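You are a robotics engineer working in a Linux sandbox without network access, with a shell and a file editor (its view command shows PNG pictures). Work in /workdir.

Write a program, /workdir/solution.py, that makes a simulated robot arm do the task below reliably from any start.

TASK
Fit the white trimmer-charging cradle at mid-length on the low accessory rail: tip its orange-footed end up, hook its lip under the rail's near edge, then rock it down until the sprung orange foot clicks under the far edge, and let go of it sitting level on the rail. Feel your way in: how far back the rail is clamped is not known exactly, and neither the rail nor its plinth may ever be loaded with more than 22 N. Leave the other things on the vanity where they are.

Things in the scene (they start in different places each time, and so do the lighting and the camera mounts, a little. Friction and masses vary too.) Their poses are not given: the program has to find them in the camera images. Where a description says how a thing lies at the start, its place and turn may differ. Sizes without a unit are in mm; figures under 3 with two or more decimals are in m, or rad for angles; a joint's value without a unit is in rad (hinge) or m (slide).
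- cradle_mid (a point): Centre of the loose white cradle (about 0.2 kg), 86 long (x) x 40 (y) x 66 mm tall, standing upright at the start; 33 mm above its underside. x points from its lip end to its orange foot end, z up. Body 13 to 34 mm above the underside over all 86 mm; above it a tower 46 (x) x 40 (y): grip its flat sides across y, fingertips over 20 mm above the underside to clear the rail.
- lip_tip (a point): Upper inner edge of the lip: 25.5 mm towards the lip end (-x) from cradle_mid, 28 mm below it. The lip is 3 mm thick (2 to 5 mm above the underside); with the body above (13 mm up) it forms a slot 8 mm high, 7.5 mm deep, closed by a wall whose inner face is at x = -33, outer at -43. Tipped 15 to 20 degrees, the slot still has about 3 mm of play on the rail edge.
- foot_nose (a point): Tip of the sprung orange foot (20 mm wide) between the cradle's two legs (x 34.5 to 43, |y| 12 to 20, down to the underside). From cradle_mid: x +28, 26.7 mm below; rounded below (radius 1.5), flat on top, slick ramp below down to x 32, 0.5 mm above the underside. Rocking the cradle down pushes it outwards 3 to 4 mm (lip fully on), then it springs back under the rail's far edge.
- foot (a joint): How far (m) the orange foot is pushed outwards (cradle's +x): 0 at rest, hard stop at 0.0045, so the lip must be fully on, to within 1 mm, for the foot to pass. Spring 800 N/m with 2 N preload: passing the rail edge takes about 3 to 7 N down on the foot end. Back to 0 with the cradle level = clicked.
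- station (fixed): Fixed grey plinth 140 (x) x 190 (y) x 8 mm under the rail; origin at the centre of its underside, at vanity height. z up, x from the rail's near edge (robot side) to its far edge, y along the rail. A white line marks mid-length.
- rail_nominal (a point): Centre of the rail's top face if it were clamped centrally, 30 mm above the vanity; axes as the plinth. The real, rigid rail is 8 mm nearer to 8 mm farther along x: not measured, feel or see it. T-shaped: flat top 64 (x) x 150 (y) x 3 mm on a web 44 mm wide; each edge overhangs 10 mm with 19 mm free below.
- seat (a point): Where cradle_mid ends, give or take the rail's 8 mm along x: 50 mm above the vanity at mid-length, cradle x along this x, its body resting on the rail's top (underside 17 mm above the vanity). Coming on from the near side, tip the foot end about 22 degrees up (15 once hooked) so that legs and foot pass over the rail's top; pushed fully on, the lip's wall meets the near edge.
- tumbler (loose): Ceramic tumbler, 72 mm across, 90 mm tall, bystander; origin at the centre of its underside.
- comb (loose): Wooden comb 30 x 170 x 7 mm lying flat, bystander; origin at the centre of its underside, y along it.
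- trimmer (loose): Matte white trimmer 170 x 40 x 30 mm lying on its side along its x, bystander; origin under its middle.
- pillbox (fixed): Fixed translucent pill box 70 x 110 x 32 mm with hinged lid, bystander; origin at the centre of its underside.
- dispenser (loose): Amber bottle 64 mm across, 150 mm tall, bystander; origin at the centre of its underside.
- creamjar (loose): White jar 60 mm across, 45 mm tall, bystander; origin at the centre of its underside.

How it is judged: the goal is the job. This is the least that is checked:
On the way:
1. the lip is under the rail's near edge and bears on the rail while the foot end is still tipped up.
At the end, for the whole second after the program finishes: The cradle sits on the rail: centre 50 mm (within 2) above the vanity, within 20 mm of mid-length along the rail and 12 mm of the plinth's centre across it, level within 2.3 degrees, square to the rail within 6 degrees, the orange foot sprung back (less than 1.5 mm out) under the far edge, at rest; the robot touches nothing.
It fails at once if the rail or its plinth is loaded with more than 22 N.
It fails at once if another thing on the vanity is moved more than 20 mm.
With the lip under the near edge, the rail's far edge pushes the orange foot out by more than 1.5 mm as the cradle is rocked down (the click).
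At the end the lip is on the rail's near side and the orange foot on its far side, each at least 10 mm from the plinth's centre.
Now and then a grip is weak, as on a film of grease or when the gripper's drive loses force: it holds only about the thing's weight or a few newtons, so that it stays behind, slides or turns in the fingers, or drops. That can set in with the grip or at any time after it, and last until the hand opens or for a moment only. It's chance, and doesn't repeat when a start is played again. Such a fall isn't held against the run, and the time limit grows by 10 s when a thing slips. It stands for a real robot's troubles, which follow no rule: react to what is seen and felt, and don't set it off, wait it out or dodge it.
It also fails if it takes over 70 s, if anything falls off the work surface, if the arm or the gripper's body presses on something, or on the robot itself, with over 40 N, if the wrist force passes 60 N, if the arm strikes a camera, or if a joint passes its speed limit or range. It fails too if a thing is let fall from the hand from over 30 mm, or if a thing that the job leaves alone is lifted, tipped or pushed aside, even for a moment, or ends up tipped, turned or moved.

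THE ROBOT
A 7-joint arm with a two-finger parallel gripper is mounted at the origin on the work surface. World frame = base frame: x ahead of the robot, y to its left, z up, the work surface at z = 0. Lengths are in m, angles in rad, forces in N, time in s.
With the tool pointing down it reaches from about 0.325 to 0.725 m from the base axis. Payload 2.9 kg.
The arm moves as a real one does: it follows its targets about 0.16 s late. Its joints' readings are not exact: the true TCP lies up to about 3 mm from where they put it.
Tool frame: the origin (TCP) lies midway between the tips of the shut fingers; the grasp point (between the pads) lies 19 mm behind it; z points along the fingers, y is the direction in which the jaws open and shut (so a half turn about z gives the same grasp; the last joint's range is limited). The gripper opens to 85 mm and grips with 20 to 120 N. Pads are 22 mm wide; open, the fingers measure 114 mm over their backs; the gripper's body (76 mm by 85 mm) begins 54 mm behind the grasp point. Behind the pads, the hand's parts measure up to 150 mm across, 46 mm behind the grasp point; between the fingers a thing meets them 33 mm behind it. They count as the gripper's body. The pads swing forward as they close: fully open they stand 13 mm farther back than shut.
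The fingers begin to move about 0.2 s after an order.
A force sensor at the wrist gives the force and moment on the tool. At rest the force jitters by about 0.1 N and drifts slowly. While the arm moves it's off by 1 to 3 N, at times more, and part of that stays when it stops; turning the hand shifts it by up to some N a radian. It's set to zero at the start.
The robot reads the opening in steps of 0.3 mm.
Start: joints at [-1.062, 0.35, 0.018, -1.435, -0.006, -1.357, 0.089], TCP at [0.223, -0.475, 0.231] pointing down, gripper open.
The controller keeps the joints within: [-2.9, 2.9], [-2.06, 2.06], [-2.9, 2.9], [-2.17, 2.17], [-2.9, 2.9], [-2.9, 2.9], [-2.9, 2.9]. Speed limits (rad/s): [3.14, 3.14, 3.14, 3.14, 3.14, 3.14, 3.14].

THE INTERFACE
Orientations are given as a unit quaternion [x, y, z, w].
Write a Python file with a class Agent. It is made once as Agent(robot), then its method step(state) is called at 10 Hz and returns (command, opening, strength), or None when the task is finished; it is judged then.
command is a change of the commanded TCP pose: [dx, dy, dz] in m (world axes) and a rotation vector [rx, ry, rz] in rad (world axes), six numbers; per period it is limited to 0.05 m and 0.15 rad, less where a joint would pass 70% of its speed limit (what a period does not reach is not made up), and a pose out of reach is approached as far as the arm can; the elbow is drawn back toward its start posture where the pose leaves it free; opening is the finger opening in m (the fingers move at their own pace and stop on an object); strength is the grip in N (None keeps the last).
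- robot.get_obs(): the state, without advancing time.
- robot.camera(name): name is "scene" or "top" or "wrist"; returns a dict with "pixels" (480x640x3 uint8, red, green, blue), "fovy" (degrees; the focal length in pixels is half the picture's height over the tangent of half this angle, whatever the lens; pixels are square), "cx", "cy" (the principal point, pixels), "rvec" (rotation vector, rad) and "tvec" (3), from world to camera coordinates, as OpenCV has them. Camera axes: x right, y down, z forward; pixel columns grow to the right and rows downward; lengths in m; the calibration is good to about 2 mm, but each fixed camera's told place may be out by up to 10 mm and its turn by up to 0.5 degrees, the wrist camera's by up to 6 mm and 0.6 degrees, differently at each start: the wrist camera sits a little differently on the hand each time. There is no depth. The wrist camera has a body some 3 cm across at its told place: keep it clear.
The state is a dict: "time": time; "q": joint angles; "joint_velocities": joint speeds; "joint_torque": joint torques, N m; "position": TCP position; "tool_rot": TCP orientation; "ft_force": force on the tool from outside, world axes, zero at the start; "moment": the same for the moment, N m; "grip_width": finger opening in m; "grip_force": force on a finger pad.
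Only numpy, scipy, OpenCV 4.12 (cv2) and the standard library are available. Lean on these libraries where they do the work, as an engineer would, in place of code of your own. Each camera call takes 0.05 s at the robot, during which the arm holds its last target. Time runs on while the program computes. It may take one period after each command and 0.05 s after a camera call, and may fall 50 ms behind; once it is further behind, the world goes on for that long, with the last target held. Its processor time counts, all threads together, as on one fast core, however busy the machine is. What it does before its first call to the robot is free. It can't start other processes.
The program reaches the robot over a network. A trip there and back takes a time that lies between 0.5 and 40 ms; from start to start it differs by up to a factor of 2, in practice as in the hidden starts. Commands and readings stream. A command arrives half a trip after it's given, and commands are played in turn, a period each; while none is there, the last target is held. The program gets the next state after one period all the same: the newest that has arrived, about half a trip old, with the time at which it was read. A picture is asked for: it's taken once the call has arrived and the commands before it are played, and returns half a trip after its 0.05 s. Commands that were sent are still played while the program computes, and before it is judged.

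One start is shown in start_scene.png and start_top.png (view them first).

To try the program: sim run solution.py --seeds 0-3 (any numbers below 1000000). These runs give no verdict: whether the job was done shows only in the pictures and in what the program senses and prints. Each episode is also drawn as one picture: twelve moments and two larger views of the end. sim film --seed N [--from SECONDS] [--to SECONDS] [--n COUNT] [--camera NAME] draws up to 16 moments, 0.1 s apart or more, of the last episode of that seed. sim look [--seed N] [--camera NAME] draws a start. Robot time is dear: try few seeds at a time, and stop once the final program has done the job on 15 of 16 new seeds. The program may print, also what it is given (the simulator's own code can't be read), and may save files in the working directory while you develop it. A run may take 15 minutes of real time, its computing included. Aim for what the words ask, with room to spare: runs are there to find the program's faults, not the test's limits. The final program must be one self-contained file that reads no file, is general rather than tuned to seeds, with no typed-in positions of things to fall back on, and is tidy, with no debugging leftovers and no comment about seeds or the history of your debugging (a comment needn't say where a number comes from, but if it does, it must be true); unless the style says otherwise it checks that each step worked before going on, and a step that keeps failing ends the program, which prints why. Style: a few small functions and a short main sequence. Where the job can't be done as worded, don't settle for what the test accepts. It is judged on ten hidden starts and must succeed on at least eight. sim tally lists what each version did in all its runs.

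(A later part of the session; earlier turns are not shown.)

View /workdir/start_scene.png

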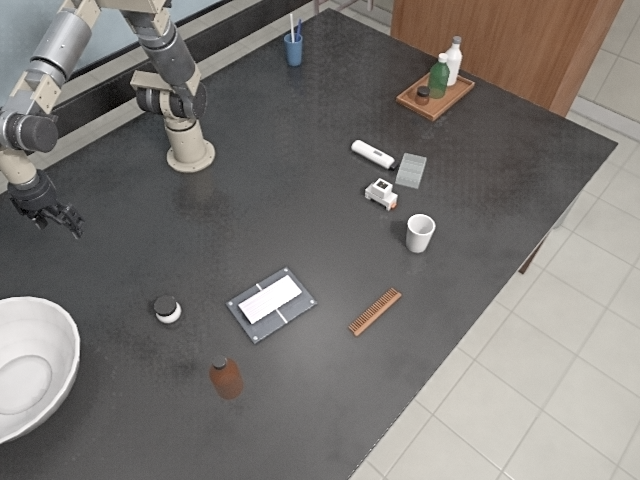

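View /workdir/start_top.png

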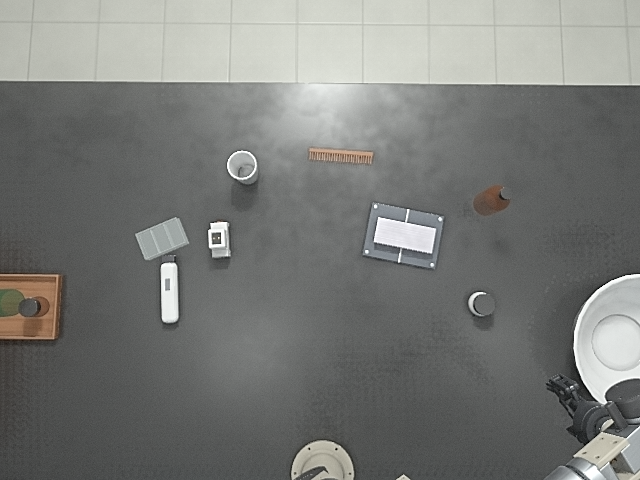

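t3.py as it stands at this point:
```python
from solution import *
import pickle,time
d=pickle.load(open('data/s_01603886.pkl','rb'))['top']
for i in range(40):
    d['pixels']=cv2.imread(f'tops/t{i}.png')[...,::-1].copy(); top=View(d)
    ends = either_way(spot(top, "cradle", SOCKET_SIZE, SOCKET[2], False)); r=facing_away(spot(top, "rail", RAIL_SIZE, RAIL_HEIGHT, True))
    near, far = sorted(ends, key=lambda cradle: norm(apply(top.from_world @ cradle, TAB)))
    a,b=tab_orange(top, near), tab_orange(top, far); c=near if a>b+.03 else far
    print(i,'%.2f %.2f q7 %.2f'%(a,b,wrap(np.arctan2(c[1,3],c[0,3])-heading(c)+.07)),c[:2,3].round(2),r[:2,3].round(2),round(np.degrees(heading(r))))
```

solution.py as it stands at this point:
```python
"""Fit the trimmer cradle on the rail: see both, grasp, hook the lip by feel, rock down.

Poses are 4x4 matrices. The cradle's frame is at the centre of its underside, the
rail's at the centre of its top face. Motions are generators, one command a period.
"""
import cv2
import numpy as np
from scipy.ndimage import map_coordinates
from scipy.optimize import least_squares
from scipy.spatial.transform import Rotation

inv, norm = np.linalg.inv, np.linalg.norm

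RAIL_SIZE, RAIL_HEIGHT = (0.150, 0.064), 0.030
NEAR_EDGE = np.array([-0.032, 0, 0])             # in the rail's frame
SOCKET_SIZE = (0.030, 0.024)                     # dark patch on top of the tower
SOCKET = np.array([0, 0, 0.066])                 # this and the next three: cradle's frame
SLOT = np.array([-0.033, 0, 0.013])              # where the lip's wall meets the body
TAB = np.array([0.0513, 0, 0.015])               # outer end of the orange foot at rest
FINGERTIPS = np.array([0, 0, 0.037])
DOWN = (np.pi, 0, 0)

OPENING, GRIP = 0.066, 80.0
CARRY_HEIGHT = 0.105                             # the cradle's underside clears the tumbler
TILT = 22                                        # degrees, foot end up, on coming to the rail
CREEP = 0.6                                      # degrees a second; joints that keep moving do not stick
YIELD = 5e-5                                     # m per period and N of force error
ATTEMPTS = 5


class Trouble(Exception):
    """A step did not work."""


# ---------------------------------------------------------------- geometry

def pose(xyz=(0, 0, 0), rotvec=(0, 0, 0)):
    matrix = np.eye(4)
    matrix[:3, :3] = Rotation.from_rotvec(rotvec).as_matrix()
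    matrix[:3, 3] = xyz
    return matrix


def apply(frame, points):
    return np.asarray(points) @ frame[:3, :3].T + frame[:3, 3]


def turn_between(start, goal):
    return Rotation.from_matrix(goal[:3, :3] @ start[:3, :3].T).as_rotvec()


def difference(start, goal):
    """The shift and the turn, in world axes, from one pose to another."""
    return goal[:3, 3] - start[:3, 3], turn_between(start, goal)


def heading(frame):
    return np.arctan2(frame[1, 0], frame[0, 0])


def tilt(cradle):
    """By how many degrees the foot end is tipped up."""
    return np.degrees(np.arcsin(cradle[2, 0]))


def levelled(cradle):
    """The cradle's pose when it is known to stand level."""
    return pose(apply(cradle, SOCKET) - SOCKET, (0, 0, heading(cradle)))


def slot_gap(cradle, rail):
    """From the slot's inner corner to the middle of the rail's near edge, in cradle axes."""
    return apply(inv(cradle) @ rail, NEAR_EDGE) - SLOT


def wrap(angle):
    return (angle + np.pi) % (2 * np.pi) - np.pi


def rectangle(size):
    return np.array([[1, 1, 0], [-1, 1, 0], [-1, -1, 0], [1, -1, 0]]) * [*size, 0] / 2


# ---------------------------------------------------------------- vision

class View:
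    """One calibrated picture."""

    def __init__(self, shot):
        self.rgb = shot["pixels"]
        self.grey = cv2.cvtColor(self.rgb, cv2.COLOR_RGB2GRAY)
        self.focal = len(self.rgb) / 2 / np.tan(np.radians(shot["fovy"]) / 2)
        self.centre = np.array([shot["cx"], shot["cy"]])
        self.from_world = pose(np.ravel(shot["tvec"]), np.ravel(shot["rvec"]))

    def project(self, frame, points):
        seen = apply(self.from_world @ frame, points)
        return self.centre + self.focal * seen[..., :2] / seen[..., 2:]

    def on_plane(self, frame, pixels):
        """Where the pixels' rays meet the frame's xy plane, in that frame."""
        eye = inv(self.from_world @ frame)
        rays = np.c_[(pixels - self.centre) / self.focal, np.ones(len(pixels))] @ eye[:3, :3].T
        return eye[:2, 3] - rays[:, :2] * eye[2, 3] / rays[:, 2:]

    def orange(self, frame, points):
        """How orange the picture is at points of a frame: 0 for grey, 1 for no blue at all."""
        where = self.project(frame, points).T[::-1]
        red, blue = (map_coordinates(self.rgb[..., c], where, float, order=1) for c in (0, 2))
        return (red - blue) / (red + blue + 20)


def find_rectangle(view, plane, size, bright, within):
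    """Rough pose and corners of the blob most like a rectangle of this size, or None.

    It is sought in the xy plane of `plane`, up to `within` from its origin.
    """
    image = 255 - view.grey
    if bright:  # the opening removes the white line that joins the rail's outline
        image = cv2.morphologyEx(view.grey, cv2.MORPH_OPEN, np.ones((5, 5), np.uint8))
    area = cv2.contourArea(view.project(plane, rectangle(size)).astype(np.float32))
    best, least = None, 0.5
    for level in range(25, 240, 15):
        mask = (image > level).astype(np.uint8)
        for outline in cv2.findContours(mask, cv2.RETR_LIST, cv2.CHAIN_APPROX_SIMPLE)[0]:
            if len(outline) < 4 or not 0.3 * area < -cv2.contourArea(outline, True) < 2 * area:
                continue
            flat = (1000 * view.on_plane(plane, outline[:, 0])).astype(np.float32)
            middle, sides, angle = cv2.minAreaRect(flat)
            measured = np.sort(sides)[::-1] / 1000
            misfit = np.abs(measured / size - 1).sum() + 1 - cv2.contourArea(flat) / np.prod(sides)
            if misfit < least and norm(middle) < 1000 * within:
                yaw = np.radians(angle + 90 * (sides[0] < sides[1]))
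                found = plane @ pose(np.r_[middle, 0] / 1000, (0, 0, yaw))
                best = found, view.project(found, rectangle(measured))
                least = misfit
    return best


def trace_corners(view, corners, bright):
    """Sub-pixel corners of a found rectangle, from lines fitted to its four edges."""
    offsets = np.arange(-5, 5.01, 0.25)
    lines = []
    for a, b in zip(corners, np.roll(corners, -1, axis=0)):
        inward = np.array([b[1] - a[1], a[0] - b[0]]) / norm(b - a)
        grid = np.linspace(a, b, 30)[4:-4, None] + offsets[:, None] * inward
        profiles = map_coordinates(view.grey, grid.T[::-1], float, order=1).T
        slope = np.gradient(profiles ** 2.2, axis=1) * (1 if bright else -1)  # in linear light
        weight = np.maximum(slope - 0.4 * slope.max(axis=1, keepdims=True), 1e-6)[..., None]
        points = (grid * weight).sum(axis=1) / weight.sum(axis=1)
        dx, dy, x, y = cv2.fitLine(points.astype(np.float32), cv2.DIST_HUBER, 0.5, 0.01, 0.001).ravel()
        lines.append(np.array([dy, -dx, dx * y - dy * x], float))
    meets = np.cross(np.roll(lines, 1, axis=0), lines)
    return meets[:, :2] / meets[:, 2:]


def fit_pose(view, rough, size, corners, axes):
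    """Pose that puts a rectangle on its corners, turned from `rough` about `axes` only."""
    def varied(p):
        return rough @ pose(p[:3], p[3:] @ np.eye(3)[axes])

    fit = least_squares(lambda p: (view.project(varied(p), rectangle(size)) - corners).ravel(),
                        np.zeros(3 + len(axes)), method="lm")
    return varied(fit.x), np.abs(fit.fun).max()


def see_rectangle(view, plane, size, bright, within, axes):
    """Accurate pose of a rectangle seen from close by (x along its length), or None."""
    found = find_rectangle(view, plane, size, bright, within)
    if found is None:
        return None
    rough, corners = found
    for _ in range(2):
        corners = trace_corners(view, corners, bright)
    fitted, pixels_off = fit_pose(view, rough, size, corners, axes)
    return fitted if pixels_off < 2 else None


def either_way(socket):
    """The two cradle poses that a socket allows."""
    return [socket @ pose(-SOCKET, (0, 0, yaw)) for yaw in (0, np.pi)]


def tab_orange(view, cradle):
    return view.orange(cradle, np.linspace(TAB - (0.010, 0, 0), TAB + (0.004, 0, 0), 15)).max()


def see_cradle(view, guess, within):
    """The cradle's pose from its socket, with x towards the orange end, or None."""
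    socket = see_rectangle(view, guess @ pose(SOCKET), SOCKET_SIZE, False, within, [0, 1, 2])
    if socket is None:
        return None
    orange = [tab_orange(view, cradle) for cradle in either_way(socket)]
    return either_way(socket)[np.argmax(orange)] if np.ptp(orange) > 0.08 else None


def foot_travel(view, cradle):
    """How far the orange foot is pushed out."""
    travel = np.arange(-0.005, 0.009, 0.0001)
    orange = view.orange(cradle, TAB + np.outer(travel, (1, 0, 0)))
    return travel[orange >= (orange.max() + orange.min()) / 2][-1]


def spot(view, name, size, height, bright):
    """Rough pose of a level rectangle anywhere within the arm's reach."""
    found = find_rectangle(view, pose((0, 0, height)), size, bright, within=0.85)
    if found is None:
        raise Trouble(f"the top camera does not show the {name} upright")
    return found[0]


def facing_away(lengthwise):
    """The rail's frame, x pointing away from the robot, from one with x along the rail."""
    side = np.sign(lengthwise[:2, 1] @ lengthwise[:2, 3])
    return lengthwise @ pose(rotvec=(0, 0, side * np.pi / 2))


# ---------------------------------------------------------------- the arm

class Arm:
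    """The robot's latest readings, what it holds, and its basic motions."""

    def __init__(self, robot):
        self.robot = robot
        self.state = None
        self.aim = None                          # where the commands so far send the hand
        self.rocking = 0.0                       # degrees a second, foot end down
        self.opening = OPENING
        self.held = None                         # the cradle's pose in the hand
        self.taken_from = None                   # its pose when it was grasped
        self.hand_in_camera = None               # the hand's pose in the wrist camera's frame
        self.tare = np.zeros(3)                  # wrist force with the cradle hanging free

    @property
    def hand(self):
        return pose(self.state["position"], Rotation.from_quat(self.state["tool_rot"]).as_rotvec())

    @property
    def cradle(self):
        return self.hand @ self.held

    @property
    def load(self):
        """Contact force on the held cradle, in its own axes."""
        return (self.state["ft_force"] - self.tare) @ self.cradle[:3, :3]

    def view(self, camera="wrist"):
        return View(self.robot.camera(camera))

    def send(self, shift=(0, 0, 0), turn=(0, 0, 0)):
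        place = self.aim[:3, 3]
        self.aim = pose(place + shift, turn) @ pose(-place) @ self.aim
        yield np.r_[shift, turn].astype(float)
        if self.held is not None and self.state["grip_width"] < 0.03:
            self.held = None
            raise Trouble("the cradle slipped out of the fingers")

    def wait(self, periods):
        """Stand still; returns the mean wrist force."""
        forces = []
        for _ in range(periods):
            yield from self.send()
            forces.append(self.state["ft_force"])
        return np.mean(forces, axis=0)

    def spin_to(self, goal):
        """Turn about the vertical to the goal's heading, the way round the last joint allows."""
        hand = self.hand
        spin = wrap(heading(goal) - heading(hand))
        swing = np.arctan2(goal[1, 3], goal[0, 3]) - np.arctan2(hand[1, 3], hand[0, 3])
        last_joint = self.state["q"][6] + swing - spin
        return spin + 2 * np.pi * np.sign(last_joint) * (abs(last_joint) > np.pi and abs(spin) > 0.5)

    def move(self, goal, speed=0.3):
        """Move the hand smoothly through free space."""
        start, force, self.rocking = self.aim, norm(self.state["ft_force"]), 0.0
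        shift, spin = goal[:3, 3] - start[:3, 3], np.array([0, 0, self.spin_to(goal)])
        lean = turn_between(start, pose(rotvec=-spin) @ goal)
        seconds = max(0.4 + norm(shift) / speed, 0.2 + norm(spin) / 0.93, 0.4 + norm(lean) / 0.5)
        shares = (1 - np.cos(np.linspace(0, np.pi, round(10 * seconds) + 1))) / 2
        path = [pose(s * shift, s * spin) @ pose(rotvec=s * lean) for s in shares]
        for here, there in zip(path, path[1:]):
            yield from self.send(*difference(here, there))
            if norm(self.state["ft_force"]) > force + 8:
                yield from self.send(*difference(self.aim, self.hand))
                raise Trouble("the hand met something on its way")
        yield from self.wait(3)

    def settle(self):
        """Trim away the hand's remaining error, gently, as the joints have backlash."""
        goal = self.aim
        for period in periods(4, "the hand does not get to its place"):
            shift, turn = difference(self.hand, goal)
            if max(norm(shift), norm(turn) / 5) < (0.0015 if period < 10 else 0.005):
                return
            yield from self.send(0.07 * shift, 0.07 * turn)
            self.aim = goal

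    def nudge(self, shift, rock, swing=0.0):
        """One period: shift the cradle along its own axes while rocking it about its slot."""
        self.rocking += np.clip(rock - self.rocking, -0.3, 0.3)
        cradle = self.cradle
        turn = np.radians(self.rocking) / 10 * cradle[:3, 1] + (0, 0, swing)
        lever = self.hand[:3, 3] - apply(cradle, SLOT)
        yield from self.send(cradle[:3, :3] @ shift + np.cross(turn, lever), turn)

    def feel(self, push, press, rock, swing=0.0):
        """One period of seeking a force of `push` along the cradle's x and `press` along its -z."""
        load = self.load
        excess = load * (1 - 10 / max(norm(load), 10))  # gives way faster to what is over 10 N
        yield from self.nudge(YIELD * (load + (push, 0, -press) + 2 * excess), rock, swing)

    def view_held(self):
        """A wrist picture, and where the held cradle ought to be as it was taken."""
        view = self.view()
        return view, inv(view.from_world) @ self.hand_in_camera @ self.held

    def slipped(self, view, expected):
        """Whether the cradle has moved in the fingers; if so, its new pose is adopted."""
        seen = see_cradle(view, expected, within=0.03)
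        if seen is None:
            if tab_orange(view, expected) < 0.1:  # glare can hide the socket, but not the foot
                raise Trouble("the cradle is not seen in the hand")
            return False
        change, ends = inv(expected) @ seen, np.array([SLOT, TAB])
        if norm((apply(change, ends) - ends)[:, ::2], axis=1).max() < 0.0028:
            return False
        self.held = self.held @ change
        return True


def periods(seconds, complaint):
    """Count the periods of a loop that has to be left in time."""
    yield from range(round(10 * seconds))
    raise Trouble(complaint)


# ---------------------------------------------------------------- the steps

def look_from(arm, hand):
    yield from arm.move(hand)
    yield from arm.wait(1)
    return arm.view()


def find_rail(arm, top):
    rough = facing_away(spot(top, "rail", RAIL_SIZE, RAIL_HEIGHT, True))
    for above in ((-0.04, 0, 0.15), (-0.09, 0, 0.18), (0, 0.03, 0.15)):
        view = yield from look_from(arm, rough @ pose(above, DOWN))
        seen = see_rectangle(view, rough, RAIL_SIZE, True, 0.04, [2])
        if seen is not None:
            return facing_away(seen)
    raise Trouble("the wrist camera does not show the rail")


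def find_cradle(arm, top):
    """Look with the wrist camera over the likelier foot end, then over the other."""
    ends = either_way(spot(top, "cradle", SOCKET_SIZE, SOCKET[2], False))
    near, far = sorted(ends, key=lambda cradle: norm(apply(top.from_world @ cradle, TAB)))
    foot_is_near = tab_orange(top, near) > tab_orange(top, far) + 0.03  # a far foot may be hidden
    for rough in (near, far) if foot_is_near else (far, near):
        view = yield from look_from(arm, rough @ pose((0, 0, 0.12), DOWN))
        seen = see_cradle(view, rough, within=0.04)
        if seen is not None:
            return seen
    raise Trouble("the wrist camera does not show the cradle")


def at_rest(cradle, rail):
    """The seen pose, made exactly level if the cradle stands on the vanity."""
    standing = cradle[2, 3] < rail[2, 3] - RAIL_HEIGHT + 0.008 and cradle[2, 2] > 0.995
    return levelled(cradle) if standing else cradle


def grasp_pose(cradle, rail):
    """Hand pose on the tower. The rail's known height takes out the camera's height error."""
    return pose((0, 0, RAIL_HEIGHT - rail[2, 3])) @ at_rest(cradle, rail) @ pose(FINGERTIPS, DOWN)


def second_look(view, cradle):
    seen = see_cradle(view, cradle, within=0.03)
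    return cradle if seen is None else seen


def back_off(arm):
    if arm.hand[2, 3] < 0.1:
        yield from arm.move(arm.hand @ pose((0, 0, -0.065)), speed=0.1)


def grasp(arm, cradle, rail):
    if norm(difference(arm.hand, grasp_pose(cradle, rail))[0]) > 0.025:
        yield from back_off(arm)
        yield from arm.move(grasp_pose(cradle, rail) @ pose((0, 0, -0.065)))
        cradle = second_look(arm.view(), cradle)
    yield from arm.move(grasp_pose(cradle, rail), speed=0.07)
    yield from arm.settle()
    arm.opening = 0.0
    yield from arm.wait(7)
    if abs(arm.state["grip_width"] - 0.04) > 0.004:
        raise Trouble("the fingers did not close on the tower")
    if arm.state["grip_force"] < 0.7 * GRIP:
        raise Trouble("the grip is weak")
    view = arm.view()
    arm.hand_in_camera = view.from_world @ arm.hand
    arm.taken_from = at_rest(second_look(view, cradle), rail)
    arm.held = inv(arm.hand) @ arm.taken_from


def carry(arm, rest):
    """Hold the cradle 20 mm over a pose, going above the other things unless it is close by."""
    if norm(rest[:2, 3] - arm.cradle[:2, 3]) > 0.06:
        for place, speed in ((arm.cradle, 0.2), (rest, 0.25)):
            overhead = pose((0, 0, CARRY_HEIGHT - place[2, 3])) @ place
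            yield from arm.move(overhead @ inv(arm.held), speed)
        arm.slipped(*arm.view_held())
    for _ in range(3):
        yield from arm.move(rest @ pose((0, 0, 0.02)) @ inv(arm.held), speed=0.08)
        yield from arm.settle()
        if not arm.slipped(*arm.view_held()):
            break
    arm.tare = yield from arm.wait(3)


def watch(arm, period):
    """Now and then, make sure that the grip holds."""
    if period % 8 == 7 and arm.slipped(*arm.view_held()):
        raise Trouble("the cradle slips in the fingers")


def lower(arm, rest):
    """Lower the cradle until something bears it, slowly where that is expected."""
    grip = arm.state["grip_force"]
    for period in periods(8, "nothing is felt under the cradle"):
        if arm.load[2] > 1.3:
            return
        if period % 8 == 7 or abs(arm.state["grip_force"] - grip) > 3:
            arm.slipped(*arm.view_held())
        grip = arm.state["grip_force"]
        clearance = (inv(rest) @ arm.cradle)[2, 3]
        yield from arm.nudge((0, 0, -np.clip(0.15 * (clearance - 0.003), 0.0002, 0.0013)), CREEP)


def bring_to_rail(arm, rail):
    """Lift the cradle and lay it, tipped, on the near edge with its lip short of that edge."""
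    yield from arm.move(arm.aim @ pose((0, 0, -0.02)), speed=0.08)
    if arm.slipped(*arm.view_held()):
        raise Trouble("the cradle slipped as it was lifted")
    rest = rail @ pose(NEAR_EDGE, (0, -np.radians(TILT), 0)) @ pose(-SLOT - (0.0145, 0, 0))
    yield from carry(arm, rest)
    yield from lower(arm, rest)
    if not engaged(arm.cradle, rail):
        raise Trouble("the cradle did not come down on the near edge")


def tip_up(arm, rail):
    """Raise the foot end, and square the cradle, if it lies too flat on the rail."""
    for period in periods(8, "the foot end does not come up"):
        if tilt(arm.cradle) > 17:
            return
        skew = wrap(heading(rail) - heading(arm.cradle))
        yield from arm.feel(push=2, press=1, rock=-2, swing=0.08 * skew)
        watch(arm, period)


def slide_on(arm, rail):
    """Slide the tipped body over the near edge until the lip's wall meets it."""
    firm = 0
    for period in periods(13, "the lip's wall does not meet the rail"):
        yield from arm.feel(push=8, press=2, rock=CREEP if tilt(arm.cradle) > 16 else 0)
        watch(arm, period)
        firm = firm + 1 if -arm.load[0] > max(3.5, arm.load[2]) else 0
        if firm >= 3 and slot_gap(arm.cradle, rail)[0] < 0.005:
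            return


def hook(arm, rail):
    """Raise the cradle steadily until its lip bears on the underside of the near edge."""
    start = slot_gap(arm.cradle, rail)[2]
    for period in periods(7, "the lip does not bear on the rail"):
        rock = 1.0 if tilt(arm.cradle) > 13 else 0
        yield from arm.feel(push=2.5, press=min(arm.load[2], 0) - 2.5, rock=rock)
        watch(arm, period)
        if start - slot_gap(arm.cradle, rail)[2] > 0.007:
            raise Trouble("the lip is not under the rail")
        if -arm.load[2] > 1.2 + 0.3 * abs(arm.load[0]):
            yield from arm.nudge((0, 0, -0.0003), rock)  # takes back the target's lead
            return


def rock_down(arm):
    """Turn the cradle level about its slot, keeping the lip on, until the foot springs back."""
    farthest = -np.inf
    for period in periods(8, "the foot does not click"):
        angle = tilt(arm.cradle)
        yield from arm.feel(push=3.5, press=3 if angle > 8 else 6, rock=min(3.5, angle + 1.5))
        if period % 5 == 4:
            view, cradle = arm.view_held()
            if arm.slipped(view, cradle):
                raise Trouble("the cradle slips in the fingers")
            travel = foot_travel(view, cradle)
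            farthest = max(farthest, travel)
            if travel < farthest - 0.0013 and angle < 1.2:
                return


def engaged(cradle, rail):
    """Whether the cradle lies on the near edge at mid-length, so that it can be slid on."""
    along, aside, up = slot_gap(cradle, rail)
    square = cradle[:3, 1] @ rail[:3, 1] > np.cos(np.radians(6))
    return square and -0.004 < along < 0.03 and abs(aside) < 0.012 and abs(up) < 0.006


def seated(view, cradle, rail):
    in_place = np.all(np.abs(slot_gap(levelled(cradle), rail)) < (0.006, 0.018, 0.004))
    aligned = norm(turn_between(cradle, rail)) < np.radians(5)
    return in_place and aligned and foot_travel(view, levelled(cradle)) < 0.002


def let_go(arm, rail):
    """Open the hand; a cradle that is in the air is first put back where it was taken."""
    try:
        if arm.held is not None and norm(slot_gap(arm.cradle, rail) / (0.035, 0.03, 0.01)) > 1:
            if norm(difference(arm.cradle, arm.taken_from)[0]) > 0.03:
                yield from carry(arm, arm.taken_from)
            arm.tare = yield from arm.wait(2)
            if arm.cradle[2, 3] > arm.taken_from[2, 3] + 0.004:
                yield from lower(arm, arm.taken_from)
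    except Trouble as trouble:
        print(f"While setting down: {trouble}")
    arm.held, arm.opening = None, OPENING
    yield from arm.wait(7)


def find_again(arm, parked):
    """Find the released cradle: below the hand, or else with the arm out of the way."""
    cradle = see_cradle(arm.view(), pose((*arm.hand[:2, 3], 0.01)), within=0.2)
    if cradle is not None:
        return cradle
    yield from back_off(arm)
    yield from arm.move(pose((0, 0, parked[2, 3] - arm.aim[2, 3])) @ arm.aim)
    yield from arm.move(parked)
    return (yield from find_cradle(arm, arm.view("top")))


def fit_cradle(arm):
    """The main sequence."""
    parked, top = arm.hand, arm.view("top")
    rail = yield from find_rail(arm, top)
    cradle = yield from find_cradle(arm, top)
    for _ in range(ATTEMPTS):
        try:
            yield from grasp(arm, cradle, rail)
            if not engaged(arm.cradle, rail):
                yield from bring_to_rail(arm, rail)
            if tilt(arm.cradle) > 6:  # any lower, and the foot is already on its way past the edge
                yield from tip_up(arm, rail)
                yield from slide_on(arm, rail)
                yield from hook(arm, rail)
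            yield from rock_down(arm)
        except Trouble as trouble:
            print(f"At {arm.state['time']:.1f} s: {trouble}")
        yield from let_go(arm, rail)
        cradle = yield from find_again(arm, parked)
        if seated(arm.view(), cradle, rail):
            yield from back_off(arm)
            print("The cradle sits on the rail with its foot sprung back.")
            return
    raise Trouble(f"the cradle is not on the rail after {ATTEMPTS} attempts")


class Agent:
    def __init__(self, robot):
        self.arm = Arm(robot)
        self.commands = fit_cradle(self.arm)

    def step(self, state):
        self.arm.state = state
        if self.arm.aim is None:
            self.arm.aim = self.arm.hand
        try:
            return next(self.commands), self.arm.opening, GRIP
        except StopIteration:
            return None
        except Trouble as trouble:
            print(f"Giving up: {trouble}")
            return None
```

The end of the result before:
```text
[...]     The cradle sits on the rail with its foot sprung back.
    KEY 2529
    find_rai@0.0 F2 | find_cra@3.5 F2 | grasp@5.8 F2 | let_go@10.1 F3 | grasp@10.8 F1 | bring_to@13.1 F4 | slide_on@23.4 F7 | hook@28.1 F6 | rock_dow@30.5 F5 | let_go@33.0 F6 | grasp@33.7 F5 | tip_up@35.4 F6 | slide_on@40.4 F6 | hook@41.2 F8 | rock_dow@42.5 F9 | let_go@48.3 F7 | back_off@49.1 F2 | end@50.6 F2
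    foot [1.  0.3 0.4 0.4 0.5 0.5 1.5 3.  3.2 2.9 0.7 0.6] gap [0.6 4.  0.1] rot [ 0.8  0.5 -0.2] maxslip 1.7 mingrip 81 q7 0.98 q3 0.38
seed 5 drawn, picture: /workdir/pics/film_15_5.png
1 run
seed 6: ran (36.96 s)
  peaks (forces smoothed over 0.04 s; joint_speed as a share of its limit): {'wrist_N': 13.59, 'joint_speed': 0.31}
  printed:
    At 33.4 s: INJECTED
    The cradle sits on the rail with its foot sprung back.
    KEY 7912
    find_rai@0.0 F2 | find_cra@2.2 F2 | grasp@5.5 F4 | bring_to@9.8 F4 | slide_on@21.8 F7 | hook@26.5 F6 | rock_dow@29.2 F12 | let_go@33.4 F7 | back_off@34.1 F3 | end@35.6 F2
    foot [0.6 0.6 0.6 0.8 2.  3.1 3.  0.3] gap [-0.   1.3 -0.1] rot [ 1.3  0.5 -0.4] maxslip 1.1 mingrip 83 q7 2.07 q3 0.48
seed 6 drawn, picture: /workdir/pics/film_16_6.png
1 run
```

```bash
cd /workdir; cat > t5.py <<'E'
from solution import *
import pickle,sys
im=[]
for k in sys.argv[1:]:
    L,S=pickle.load(open(f'data/r{k}.pkl','rb'))
    for t,cam,sh in S[2:]:
        if cam!='wrist': continue
        st=[e for e in L if e['st']['time']==t][0]['st']; v=View(sh)
        g=pose((*st['position'][:2],0.01)) if st['grip_width']>.05 else pose(st['position'],Rotation.from_quat(st['tool_rot']).as_rotvec())@inv(pose(FINGERTIPS,DOWN))
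        if see_cradle(v,g,.2) is None:
            f=find_rectangle(v,g@pose(SOCKET),SOCKET_SIZE,False,.2); print(k,t,None if f is None else f[1].round().tolist()); im.append(sh['pixels'][100:440,180:480,::-1])
if im: cv2.imwrite('m.png',np.hstack(im[:6]))
E
python3 t5.py 6587
```

View /workdir/m.png

```text
6587 27.4083 None
6587 38.0167 None
6587 38.9 None
6587 39.7833 None
6587 45.85 None
6587 46.425 None
6587 47.0 None
6587 47.575 None
6587 48.725 None
```

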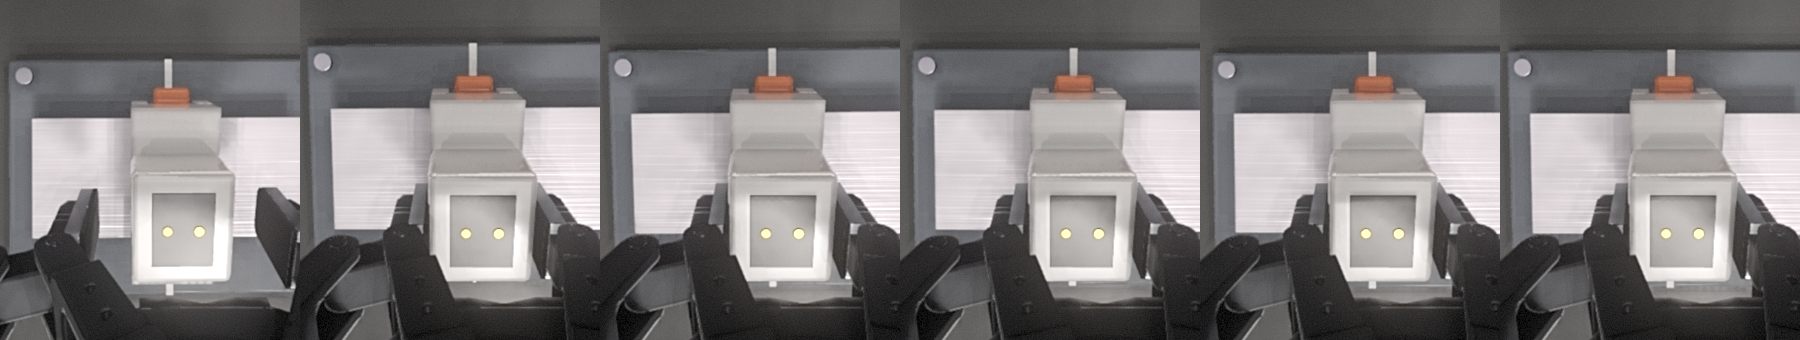

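```bash
cd /workdir; python3 t3.py > a.txt; python3 - <<'E'
s=open('solution.py').read()
a='''    best, least = None, 0.5
    for level in range(25, 240, 15):
        mask = (image > level).astype(np.uint8)
'''
assert a in s
s=s.replace(a,'''    masks = [(image > level).astype(np.uint8) for level in range(25, 240, 15)]
    if area > 1000:  # close by, glare can defeat every threshold, yet edges enclose the blob
        edges = cv2.Canny(cv2.GaussianBlur(image, (3, 3), 0), 25, 60)
        masks.append(255 - cv2.dilate(edges, None))
    best, least = None, 0.5
    for mask in masks:
''')
open('solution.py','w').write(s)
E
python3 t3.py | diff - a.txt && echo same; python3 t5.py 6587 2529 7912 1635 8062 0826 0748 1194 2953; cat solution.py
```

```text
same
6587 39.7833 [[401.0, 285.0], [496.0, 285.0], [507.0, 212.0], [406.0, 212.0]]
2529 3.55 None
0748 3.9417 None
"""Fit the trimmer cradle on the rail: see both, grasp, hook the lip by feel, rock down.

Poses are 4x4 matrices. The cradle's frame is at the centre of its underside, the
rail's at the centre of its top face. Motions are generators, one command a period.
"""
import cv2
import numpy as np
from scipy.ndimage import map_coordinates
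from scipy.optimize import least_squares
from scipy.spatial.transform import Rotation

inv, norm = np.linalg.inv, np.linalg.norm

RAIL_SIZE, RAIL_HEIGHT = (0.150, 0.064), 0.030
NEAR_EDGE = np.array([-0.032, 0, 0])             # in the rail's frame
SOCKET_SIZE = (0.030, 0.024)                     # dark patch on top of the tower
SOCKET = np.array([0, 0, 0.066])                 # this and the next three: cradle's frame
SLOT = np.array([-0.033, 0, 0.013])              # where the lip's wall meets the body
TAB = np.array([0.0513, 0, 0.015])               # outer end of the orange foot at rest
FINGERTIPS = np.array([0, 0, 0.037])
DOWN = (np.pi, 0, 0)

OPENING, GRIP = 0.066, 80.0
CARRY_HEIGHT = 0.105                             # the cradle's underside clears the tumbler
TILT = 22                                        # degrees, foot end up, on coming to the rail
CREEP = 0.6                                      # degrees a second; joints that keep moving do not stick
YIELD = 5e-5                                     # m per period and N of force error
ATTEMPTS = 5


class Trouble(Exception):
    """A step did not work."""


# ---------------------------------------------------------------- geometry

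def pose(xyz=(0, 0, 0), rotvec=(0, 0, 0)):
    matrix = np.eye(4)
    matrix[:3, :3] = Rotation.from_rotvec(rotvec).as_matrix()
    matrix[:3, 3] = xyz
    return matrix


def apply(frame, points):
    return np.asarray(points) @ frame[:3, :3].T + frame[:3, 3]


def turn_between(start, goal):
    return Rotation.from_matrix(goal[:3, :3] @ start[:3, :3].T).as_rotvec()


def difference(start, goal):
    """The shift and the turn, in world axes, from one pose to another."""
    return goal[:3, 3] - start[:3, 3], turn_between(start, goal)


def heading(frame):
    return np.arctan2(frame[1, 0], frame[0, 0])


def tilt(cradle):
    """By how many degrees the foot end is tipped up."""
    return np.degrees(np.arcsin(cradle[2, 0]))


def levelled(cradle):
    """The cradle's pose when it is known to stand level."""
    return pose(apply(cradle, SOCKET) - SOCKET, (0, 0, heading(cradle)))


def slot_gap(cradle, rail):
    """From the slot's inner corner to the middle of the rail's near edge, in cradle axes."""
    return apply(inv(cradle) @ rail, NEAR_EDGE) - SLOT


def wrap(angle):
    return (angle + np.pi) % (2 * np.pi) - np.pi


def rectangle(size):
    return np.array([[1, 1, 0], [-1, 1, 0], [-1, -1, 0], [1, -1, 0]]) * [*size, 0] / 2


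# ---------------------------------------------------------------- vision

class View:
    """One calibrated picture."""

    def __init__(self, shot):
        self.rgb = shot["pixels"]
        self.grey = cv2.cvtColor(self.rgb, cv2.COLOR_RGB2GRAY)
        self.focal = len(self.rgb) / 2 / np.tan(np.radians(shot["fovy"]) / 2)
        self.centre = np.array([shot["cx"], shot["cy"]])
        self.from_world = pose(np.ravel(shot["tvec"]), np.ravel(shot["rvec"]))

    def project(self, frame, points):
        seen = apply(self.from_world @ frame, points)
        return self.centre + self.focal * seen[..., :2] / seen[..., 2:]

    def on_plane(self, frame, pixels):
        """Where the pixels' rays meet the frame's xy plane, in that frame."""
        eye = inv(self.from_world @ frame)
        rays = np.c_[(pixels - self.centre) / self.focal, np.ones(len(pixels))] @ eye[:3, :3].T
        return eye[:2, 3] - rays[:, :2] * eye[2, 3] / rays[:, 2:]

    def orange(self, frame, points):
        """How orange the picture is at points of a frame: 0 for grey, 1 for no blue at all."""
        where = self.project(frame, points).T[::-1]
        red, blue = (map_coordinates(self.rgb[..., c], where, float, order=1) for c in (0, 2))
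        return (red - blue) / (red + blue + 20)


def find_rectangle(view, plane, size, bright, within):
    """Rough pose and corners of the blob most like a rectangle of this size, or None.

    It is sought in the xy plane of `plane`, up to `within` from its origin.
    """
    image = 255 - view.grey
    if bright:  # the opening removes the white line that joins the rail's outline
        image = cv2.morphologyEx(view.grey, cv2.MORPH_OPEN, np.ones((5, 5), np.uint8))
    area = cv2.contourArea(view.project(plane, rectangle(size)).astype(np.float32))
    masks = [(image > level).astype(np.uint8) for level in range(25, 240, 15)]
    if area > 1000:  # close by, glare can defeat every threshold, yet edges enclose the blob
        edges = cv2.Canny(cv2.GaussianBlur(image, (3, 3), 0), 25, 60)
        masks.append(255 - cv2.dilate(edges, None))
    best, least = None, 0.5
    for mask in masks:
        for outline in cv2.findContours(mask, cv2.RETR_LIST, cv2.CHAIN_APPROX_SIMPLE)[0]:
            if len(outline) < 4 or not 0.3 * area < -cv2.contourArea(outline, True) < 2 * area:
                continue
            flat = (1000 * view.on_plane(plane, outline[:, 0])).astype(np.float32)
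            middle, sides, angle = cv2.minAreaRect(flat)
            measured = np.sort(sides)[::-1] / 1000
            misfit = np.abs(measured / size - 1).sum() + 1 - cv2.contourArea(flat) / np.prod(sides)
            if misfit < least and norm(middle) < 1000 * within:
                yaw = np.radians(angle + 90 * (sides[0] < sides[1]))
                found = plane @ pose(np.r_[middle, 0] / 1000, (0, 0, yaw))
                best = found, view.project(found, rectangle(measured))
                least = misfit
    return best


def trace_corners(view, corners, bright):
    """Sub-pixel corners of a found rectangle, from lines fitted to its four edges."""
    offsets = np.arange(-5, 5.01, 0.25)
    lines = []
    for a, b in zip(corners, np.roll(corners, -1, axis=0)):
        inward = np.array([b[1] - a[1], a[0] - b[0]]) / norm(b - a)
        grid = np.linspace(a, b, 30)[4:-4, None] + offsets[:, None] * inward
        profiles = map_coordinates(view.grey, grid.T[::-1], float, order=1).T
        slope = np.gradient(profiles ** 2.2, axis=1) * (1 if bright else -1)  # in linear light
        weight = np.maximum(slope - 0.4 * slope.max(axis=1, keepdims=True), 1e-6)[..., None]
        points = (grid * weight).sum(axis=1) / weight.sum(axis=1)
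        dx, dy, x, y = cv2.fitLine(points.astype(np.float32), cv2.DIST_HUBER, 0.5, 0.01, 0.001).ravel()
        lines.append(np.array([dy, -dx, dx * y - dy * x], float))
    meets = np.cross(np.roll(lines, 1, axis=0), lines)
    return meets[:, :2] / meets[:, 2:]


def fit_pose(view, rough, size, corners, axes):
    """Pose that puts a rectangle on its corners, turned from `rough` about `axes` only."""
    def varied(p):
        return rough @ pose(p[:3], p[3:] @ np.eye(3)[axes])

    fit = least_squares(lambda p: (view.project(varied(p), rectangle(size)) - corners).ravel(),
                        np.zeros(3 + len(axes)), method="lm")
    return varied(fit.x), np.abs(fit.fun).max()


def see_rectangle(view, plane, size, bright, within, axes):
    """Accurate pose of a rectangle seen from close by (x along its length), or None."""
    found = find_rectangle(view, plane, size, bright, within)
    if found is None:
        return None
    rough, corners = found
    for _ in range(2):
        corners = trace_corners(view, corners, bright)
    fitted, pixels_off = fit_pose(view, rough, size, corners, axes)
    return fitted if pixels_off < 2 else None


def either_way(socket):
    """The two cradle poses that a socket allows."""
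    return [socket @ pose(-SOCKET, (0, 0, yaw)) for yaw in (0, np.pi)]


def tab_orange(view, cradle):
    return view.orange(cradle, np.linspace(TAB - (0.010, 0, 0), TAB + (0.004, 0, 0), 15)).max()


def see_cradle(view, guess, within):
    """The cradle's pose from its socket, with x towards the orange end, or None."""
    socket = see_rectangle(view, guess @ pose(SOCKET), SOCKET_SIZE, False, within, [0, 1, 2])
    if socket is None:
        return None
    orange = [tab_orange(view, cradle) for cradle in either_way(socket)]
    return either_way(socket)[np.argmax(orange)] if np.ptp(orange) > 0.08 else None


def foot_travel(view, cradle):
    """How far the orange foot is pushed out."""
    travel = np.arange(-0.005, 0.009, 0.0001)
    orange = view.orange(cradle, TAB + np.outer(travel, (1, 0, 0)))
    return travel[orange >= (orange.max() + orange.min()) / 2][-1]


def spot(view, name, size, height, bright):
    """Rough pose of a level rectangle anywhere within the arm's reach."""
    found = find_rectangle(view, pose((0, 0, height)), size, bright, within=0.85)
    if found is None:
        raise Trouble(f"the top camera does not show the {name} upright")
    return found[0]


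def facing_away(lengthwise):
    """The rail's frame, x pointing away from the robot, from one with x along the rail."""
    side = np.sign(lengthwise[:2, 1] @ lengthwise[:2, 3])
    return lengthwise @ pose(rotvec=(0, 0, side * np.pi / 2))


# ---------------------------------------------------------------- the arm

class Arm:
    """The robot's latest readings, what it holds, and its basic motions."""

    def __init__(self, robot):
        self.robot = robot
        self.state = None
        self.aim = None                          # where the commands so far send the hand
        self.rocking = 0.0                       # degrees a second, foot end down
        self.opening = OPENING
        self.held = None                         # the cradle's pose in the hand
        self.taken_from = None                   # its pose when it was grasped
        self.hand_in_camera = None               # the hand's pose in the wrist camera's frame
        self.tare = np.zeros(3)                  # wrist force with the cradle hanging free

    @property
    def hand(self):
        return pose(self.state["position"], Rotation.from_quat(self.state["tool_rot"]).as_rotvec())

    @property
    def cradle(self):
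        return self.hand @ self.held

    @property
    def load(self):
        """Contact force on the held cradle, in its own axes."""
        return (self.state["ft_force"] - self.tare) @ self.cradle[:3, :3]

    def view(self, camera="wrist"):
        return View(self.robot.camera(camera))

    def send(self, shift=(0, 0, 0), turn=(0, 0, 0)):
        place = self.aim[:3, 3]
        self.aim = pose(place + shift, turn) @ pose(-place) @ self.aim
        yield np.r_[shift, turn].astype(float)
        if self.held is not None and self.state["grip_width"] < 0.03:
            self.held = None
            raise Trouble("the cradle slipped out of the fingers")

    def wait(self, periods):
        """Stand still; returns the mean wrist force."""
        forces = []
        for _ in range(periods):
            yield from self.send()
            forces.append(self.state["ft_force"])
        return np.mean(forces, axis=0)

    def spin_to(self, goal):
        """Turn about the vertical to the goal's heading, the way round the last joint allows."""
        hand = self.hand
        spin = wrap(heading(goal) - heading(hand))
        swing = np.arctan2(goal[1, 3], goal[0, 3]) - np.arctan2(hand[1, 3], hand[0, 3])
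        last_joint = self.state["q"][6] + swing - spin
        return spin + 2 * np.pi * np.sign(last_joint) * (abs(last_joint) > np.pi and abs(spin) > 0.5)

    def move(self, goal, speed=0.3):
        """Move the hand smoothly through free space."""
        start, force, self.rocking = self.aim, norm(self.state["ft_force"]), 0.0
        shift, spin = goal[:3, 3] - start[:3, 3], np.array([0, 0, self.spin_to(goal)])
        lean = turn_between(start, pose(rotvec=-spin) @ goal)
        seconds = max(0.4 + norm(shift) / speed, 0.2 + norm(spin) / 0.93, 0.4 + norm(lean) / 0.5)
        shares = (1 - np.cos(np.linspace(0, np.pi, round(10 * seconds) + 1))) / 2
        path = [pose(s * shift, s * spin) @ pose(rotvec=s * lean) for s in shares]
        for here, there in zip(path, path[1:]):
            yield from self.send(*difference(here, there))
            if norm(self.state["ft_force"]) > force + 8:
                yield from self.send(*difference(self.aim, self.hand))
                raise Trouble("the hand met something on its way")
        yield from self.wait(3)

    def settle(self):
        """Trim away the hand's remaining error, gently, as the joints have backlash."""
        goal = self.aim
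        for period in periods(4, "the hand does not get to its place"):
            shift, turn = difference(self.hand, goal)
            if max(norm(shift), norm(turn) / 5) < (0.0015 if period < 10 else 0.005):
                return
            yield from self.send(0.07 * shift, 0.07 * turn)
            self.aim = goal

    def nudge(self, shift, rock, swing=0.0):
        """One period: shift the cradle along its own axes while rocking it about its slot."""
        self.rocking += np.clip(rock - self.rocking, -0.3, 0.3)
        cradle = self.cradle
        turn = np.radians(self.rocking) / 10 * cradle[:3, 1] + (0, 0, swing)
        lever = self.hand[:3, 3] - apply(cradle, SLOT)
        yield from self.send(cradle[:3, :3] @ shift + np.cross(turn, lever), turn)

    def feel(self, push, press, rock, swing=0.0):
        """One period of seeking a force of `push` along the cradle's x and `press` along its -z."""
        load = self.load
        excess = load * (1 - 10 / max(norm(load), 10))  # gives way faster to what is over 10 N
        yield from self.nudge(YIELD * (load + (push, 0, -press) + 2 * excess), rock, swing)

    def view_held(self):
        """A wrist picture, and where the held cradle ought to be as it was taken."""
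        view = self.view()
        return view, inv(view.from_world) @ self.hand_in_camera @ self.held

    def slipped(self, view, expected):
        """Whether the cradle has moved in the fingers; if so, its new pose is adopted."""
        seen = see_cradle(view, expected, within=0.03)
        if seen is None:
            if tab_orange(view, expected) < 0.1:  # glare can hide the socket, but not the foot
                raise Trouble("the cradle is not seen in the hand")
            return False
        change, ends = inv(expected) @ seen, np.array([SLOT, TAB])
        if norm((apply(change, ends) - ends)[:, ::2], axis=1).max() < 0.0028:
            return False
        self.held = self.held @ change
        return True


def periods(seconds, complaint):
    """Count the periods of a loop that has to be left in time."""
    yield from range(round(10 * seconds))
    raise Trouble(complaint)


# ---------------------------------------------------------------- the steps

def look_from(arm, hand):
    yield from arm.move(hand)
    yield from arm.wait(1)
    return arm.view()


def find_rail(arm, top):
    rough = facing_away(spot(top, "rail", RAIL_SIZE, RAIL_HEIGHT, True))
    for above in ((-0.04, 0, 0.15), (-0.09, 0, 0.18), (0, 0.03, 0.15)):
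        view = yield from look_from(arm, rough @ pose(above, DOWN))
        seen = see_rectangle(view, rough, RAIL_SIZE, True, 0.04, [2])
        if seen is not None:
            return facing_away(seen)
    raise Trouble("the wrist camera does not show the rail")


def find_cradle(arm, top):
    """Look with the wrist camera over the likelier foot end, then over the other."""
    ends = either_way(spot(top, "cradle", SOCKET_SIZE, SOCKET[2], False))
    near, far = sorted(ends, key=lambda cradle: norm(apply(top.from_world @ cradle, TAB)))
    foot_is_near = tab_orange(top, near) > tab_orange(top, far) + 0.03  # a far foot may be hidden
    for rough in (near, far) if foot_is_near else (far, near):
        view = yield from look_from(arm, rough @ pose((0, 0, 0.12), DOWN))
        seen = see_cradle(view, rough, within=0.04)
        if seen is not None:
            return seen
    raise Trouble("the wrist camera does not show the cradle")


def at_rest(cradle, rail):
    """The seen pose, made exactly level if the cradle stands on the vanity."""
    standing = cradle[2, 3] < rail[2, 3] - RAIL_HEIGHT + 0.008 and cradle[2, 2] > 0.995
    return levelled(cradle) if standing else cradle


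def grasp_pose(cradle, rail):
    """Hand pose on the tower. The rail's known height takes out the camera's height error."""
    return pose((0, 0, RAIL_HEIGHT - rail[2, 3])) @ at_rest(cradle, rail) @ pose(FINGERTIPS, DOWN)


def second_look(view, cradle):
    seen = see_cradle(view, cradle, within=0.03)
    return cradle if seen is None else seen


def back_off(arm):
    if arm.hand[2, 3] < 0.1:
        yield from arm.move(arm.hand @ pose((0, 0, -0.065)), speed=0.1)


def grasp(arm, cradle, rail):
    if norm(difference(arm.hand, grasp_pose(cradle, rail))[0]) > 0.025:
        yield from back_off(arm)
        yield from arm.move(grasp_pose(cradle, rail) @ pose((0, 0, -0.065)))
        cradle = second_look(arm.view(), cradle)
    yield from arm.move(grasp_pose(cradle, rail), speed=0.07)
    yield from arm.settle()
    arm.opening = 0.0
    yield from arm.wait(7)
    if abs(arm.state["grip_width"] - 0.04) > 0.004:
        raise Trouble("the fingers did not close on the tower")
    if arm.state["grip_force"] < 0.7 * GRIP:
        raise Trouble("the grip is weak")
    view = arm.view()
    arm.hand_in_camera = view.from_world @ arm.hand
    arm.taken_from = at_rest(second_look(view, cradle), rail)
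    arm.held = inv(arm.hand) @ arm.taken_from


def carry(arm, rest):
    """Hold the cradle 20 mm over a pose, going above the other things unless it is close by."""
    if norm(rest[:2, 3] - arm.cradle[:2, 3]) > 0.06:
        for place, speed in ((arm.cradle, 0.2), (rest, 0.25)):
            overhead = pose((0, 0, CARRY_HEIGHT - place[2, 3])) @ place
            yield from arm.move(overhead @ inv(arm.held), speed)
        arm.slipped(*arm.view_held())
    for _ in range(3):
        yield from arm.move(rest @ pose((0, 0, 0.02)) @ inv(arm.held), speed=0.08)
        yield from arm.settle()
        if not arm.slipped(*arm.view_held()):
            break
    arm.tare = yield from arm.wait(3)


def watch(arm, period):
    """Now and then, make sure that the grip holds."""
    if period % 8 == 7 and arm.slipped(*arm.view_held()):
        raise Trouble("the cradle slips in the fingers")


def lower(arm, rest):
    """Lower the cradle until something bears it, slowly where that is expected."""
    grip = arm.state["grip_force"]
    for period in periods(8, "nothing is felt under the cradle"):
        if arm.load[2] > 1.3:
            return
        if period % 8 == 7 or abs(arm.state["grip_force"] - grip) > 3:
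            arm.slipped(*arm.view_held())
        grip = arm.state["grip_force"]
        clearance = (inv(rest) @ arm.cradle)[2, 3]
        yield from arm.nudge((0, 0, -np.clip(0.15 * (clearance - 0.003), 0.0002, 0.0013)), CREEP)


def bring_to_rail(arm, rail):
    """Lift the cradle and lay it, tipped, on the near edge with its lip short of that edge."""
    yield from arm.move(arm.aim @ pose((0, 0, -0.02)), speed=0.08)
    if arm.slipped(*arm.view_held()):
        raise Trouble("the cradle slipped as it was lifted")
    rest = rail @ pose(NEAR_EDGE, (0, -np.radians(TILT), 0)) @ pose(-SLOT - (0.0145, 0, 0))
    yield from carry(arm, rest)
    yield from lower(arm, rest)
    if not engaged(arm.cradle, rail):
        raise Trouble("the cradle did not come down on the near edge")


def tip_up(arm, rail):
    """Raise the foot end, and square the cradle, if it lies too flat on the rail."""
    for period in periods(8, "the foot end does not come up"):
        if tilt(arm.cradle) > 17:
            return
        skew = wrap(heading(rail) - heading(arm.cradle))
        yield from arm.feel(push=2, press=1, rock=-2, swing=0.08 * skew)
        watch(arm, period)


def slide_on(arm, rail):
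    """Slide the tipped body over the near edge until the lip's wall meets it."""
    firm = 0
    for period in periods(13, "the lip's wall does not meet the rail"):
        yield from arm.feel(push=8, press=2, rock=CREEP if tilt(arm.cradle) > 16 else 0)
        watch(arm, period)
        firm = firm + 1 if -arm.load[0] > max(3.5, arm.load[2]) else 0
        if firm >= 3 and slot_gap(arm.cradle, rail)[0] < 0.005:
            return


def hook(arm, rail):
    """Raise the cradle steadily until its lip bears on the underside of the near edge."""
    start = slot_gap(arm.cradle, rail)[2]
    for period in periods(7, "the lip does not bear on the rail"):
        rock = 1.0 if tilt(arm.cradle) > 13 else 0
        yield from arm.feel(push=2.5, press=min(arm.load[2], 0) - 2.5, rock=rock)
        watch(arm, period)
        if start - slot_gap(arm.cradle, rail)[2] > 0.007:
            raise Trouble("the lip is not under the rail")
        if -arm.load[2] > 1.2 + 0.3 * abs(arm.load[0]):
            yield from arm.nudge((0, 0, -0.0003), rock)  # takes back the target's lead
            return


def rock_down(arm):
    """Turn the cradle level about its slot, keeping the lip on, until the foot springs back."""
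    farthest = -np.inf
    for period in periods(8, "the foot does not click"):
        angle = tilt(arm.cradle)
        yield from arm.feel(push=3.5, press=3 if angle > 8 else 6, rock=min(3.5, angle + 1.5))
        if period % 5 == 4:
            view, cradle = arm.view_held()
            if arm.slipped(view, cradle):
                raise Trouble("the cradle slips in the fingers")
            travel = foot_travel(view, cradle)
            farthest = max(farthest, travel)
            if travel < farthest - 0.0013 and angle < 1.2:
                return


def engaged(cradle, rail):
    """Whether the cradle lies on the near edge at mid-length, so that it can be slid on."""
    along, aside, up = slot_gap(cradle, rail)
    square = cradle[:3, 1] @ rail[:3, 1] > np.cos(np.radians(6))
    return square and -0.004 < along < 0.03 and abs(aside) < 0.012 and abs(up) < 0.006


def seated(view, cradle, rail):
    in_place = np.all(np.abs(slot_gap(levelled(cradle), rail)) < (0.006, 0.018, 0.004))
    aligned = norm(turn_between(cradle, rail)) < np.radians(5)
    return in_place and aligned and foot_travel(view, levelled(cradle)) < 0.002


def let_go(arm, rail):
    """Open the hand; a cradle that is in the air is first put back where it was taken."""
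    try:
        if arm.held is not None and norm(slot_gap(arm.cradle, rail) / (0.035, 0.03, 0.01)) > 1:
            if norm(difference(arm.cradle, arm.taken_from)[0]) > 0.03:
                yield from carry(arm, arm.taken_from)
            arm.tare = yield from arm.wait(2)
            if arm.cradle[2, 3] > arm.taken_from[2, 3] + 0.004:
                yield from lower(arm, arm.taken_from)
    except Trouble as trouble:
        print(f"While setting down: {trouble}")
    arm.held, arm.opening = None, OPENING
    yield from arm.wait(7)


def find_again(arm, parked):
    """Find the released cradle: below the hand, or else with the arm out of the way."""
    cradle = see_cradle(arm.view(), pose((*arm.hand[:2, 3], 0.01)), within=0.2)
    if cradle is not None:
        return cradle
    yield from back_off(arm)
    yield from arm.move(pose((0, 0, parked[2, 3] - arm.aim[2, 3])) @ arm.aim)
    yield from arm.move(parked)
    return (yield from find_cradle(arm, arm.view("top")))


def fit_cradle(arm):
    """The main sequence."""
    parked, top = arm.hand, arm.view("top")
    rail = yield from find_rail(arm, top)
    cradle = yield from find_cradle(arm, top)
    for _ in range(ATTEMPTS):
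        try:
            yield from grasp(arm, cradle, rail)
            if not engaged(arm.cradle, rail):
                yield from bring_to_rail(arm, rail)
            if tilt(arm.cradle) > 6:  # any lower, and the foot is already on its way past the edge
                yield from tip_up(arm, rail)
                yield from slide_on(arm, rail)
                yield from hook(arm, rail)
            yield from rock_down(arm)
        except Trouble as trouble:
            print(f"At {arm.state['time']:.1f} s: {trouble}")
        yield from let_go(arm, rail)
        cradle = yield from find_again(arm, parked)
        if seated(arm.view(), cradle, rail):
            yield from back_off(arm)
            print("The cradle sits on the rail with its foot sprung back.")
            return
    raise Trouble(f"the cradle is not on the rail after {ATTEMPTS} attempts")


class Agent:
    def __init__(self, robot):
        self.arm = Arm(robot)
        self.commands = fit_cradle(self.arm)

    def step(self, state):
        self.arm.state = state
        if self.arm.aim is None:
            self.arm.aim = self.arm.hand
        try:
            return next(self.commands), self.arm.opening, GRIP
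        except StopIteration:
            return None
        except Trouble as trouble:
            print(f"Giving up: {trouble}")
            return None
```

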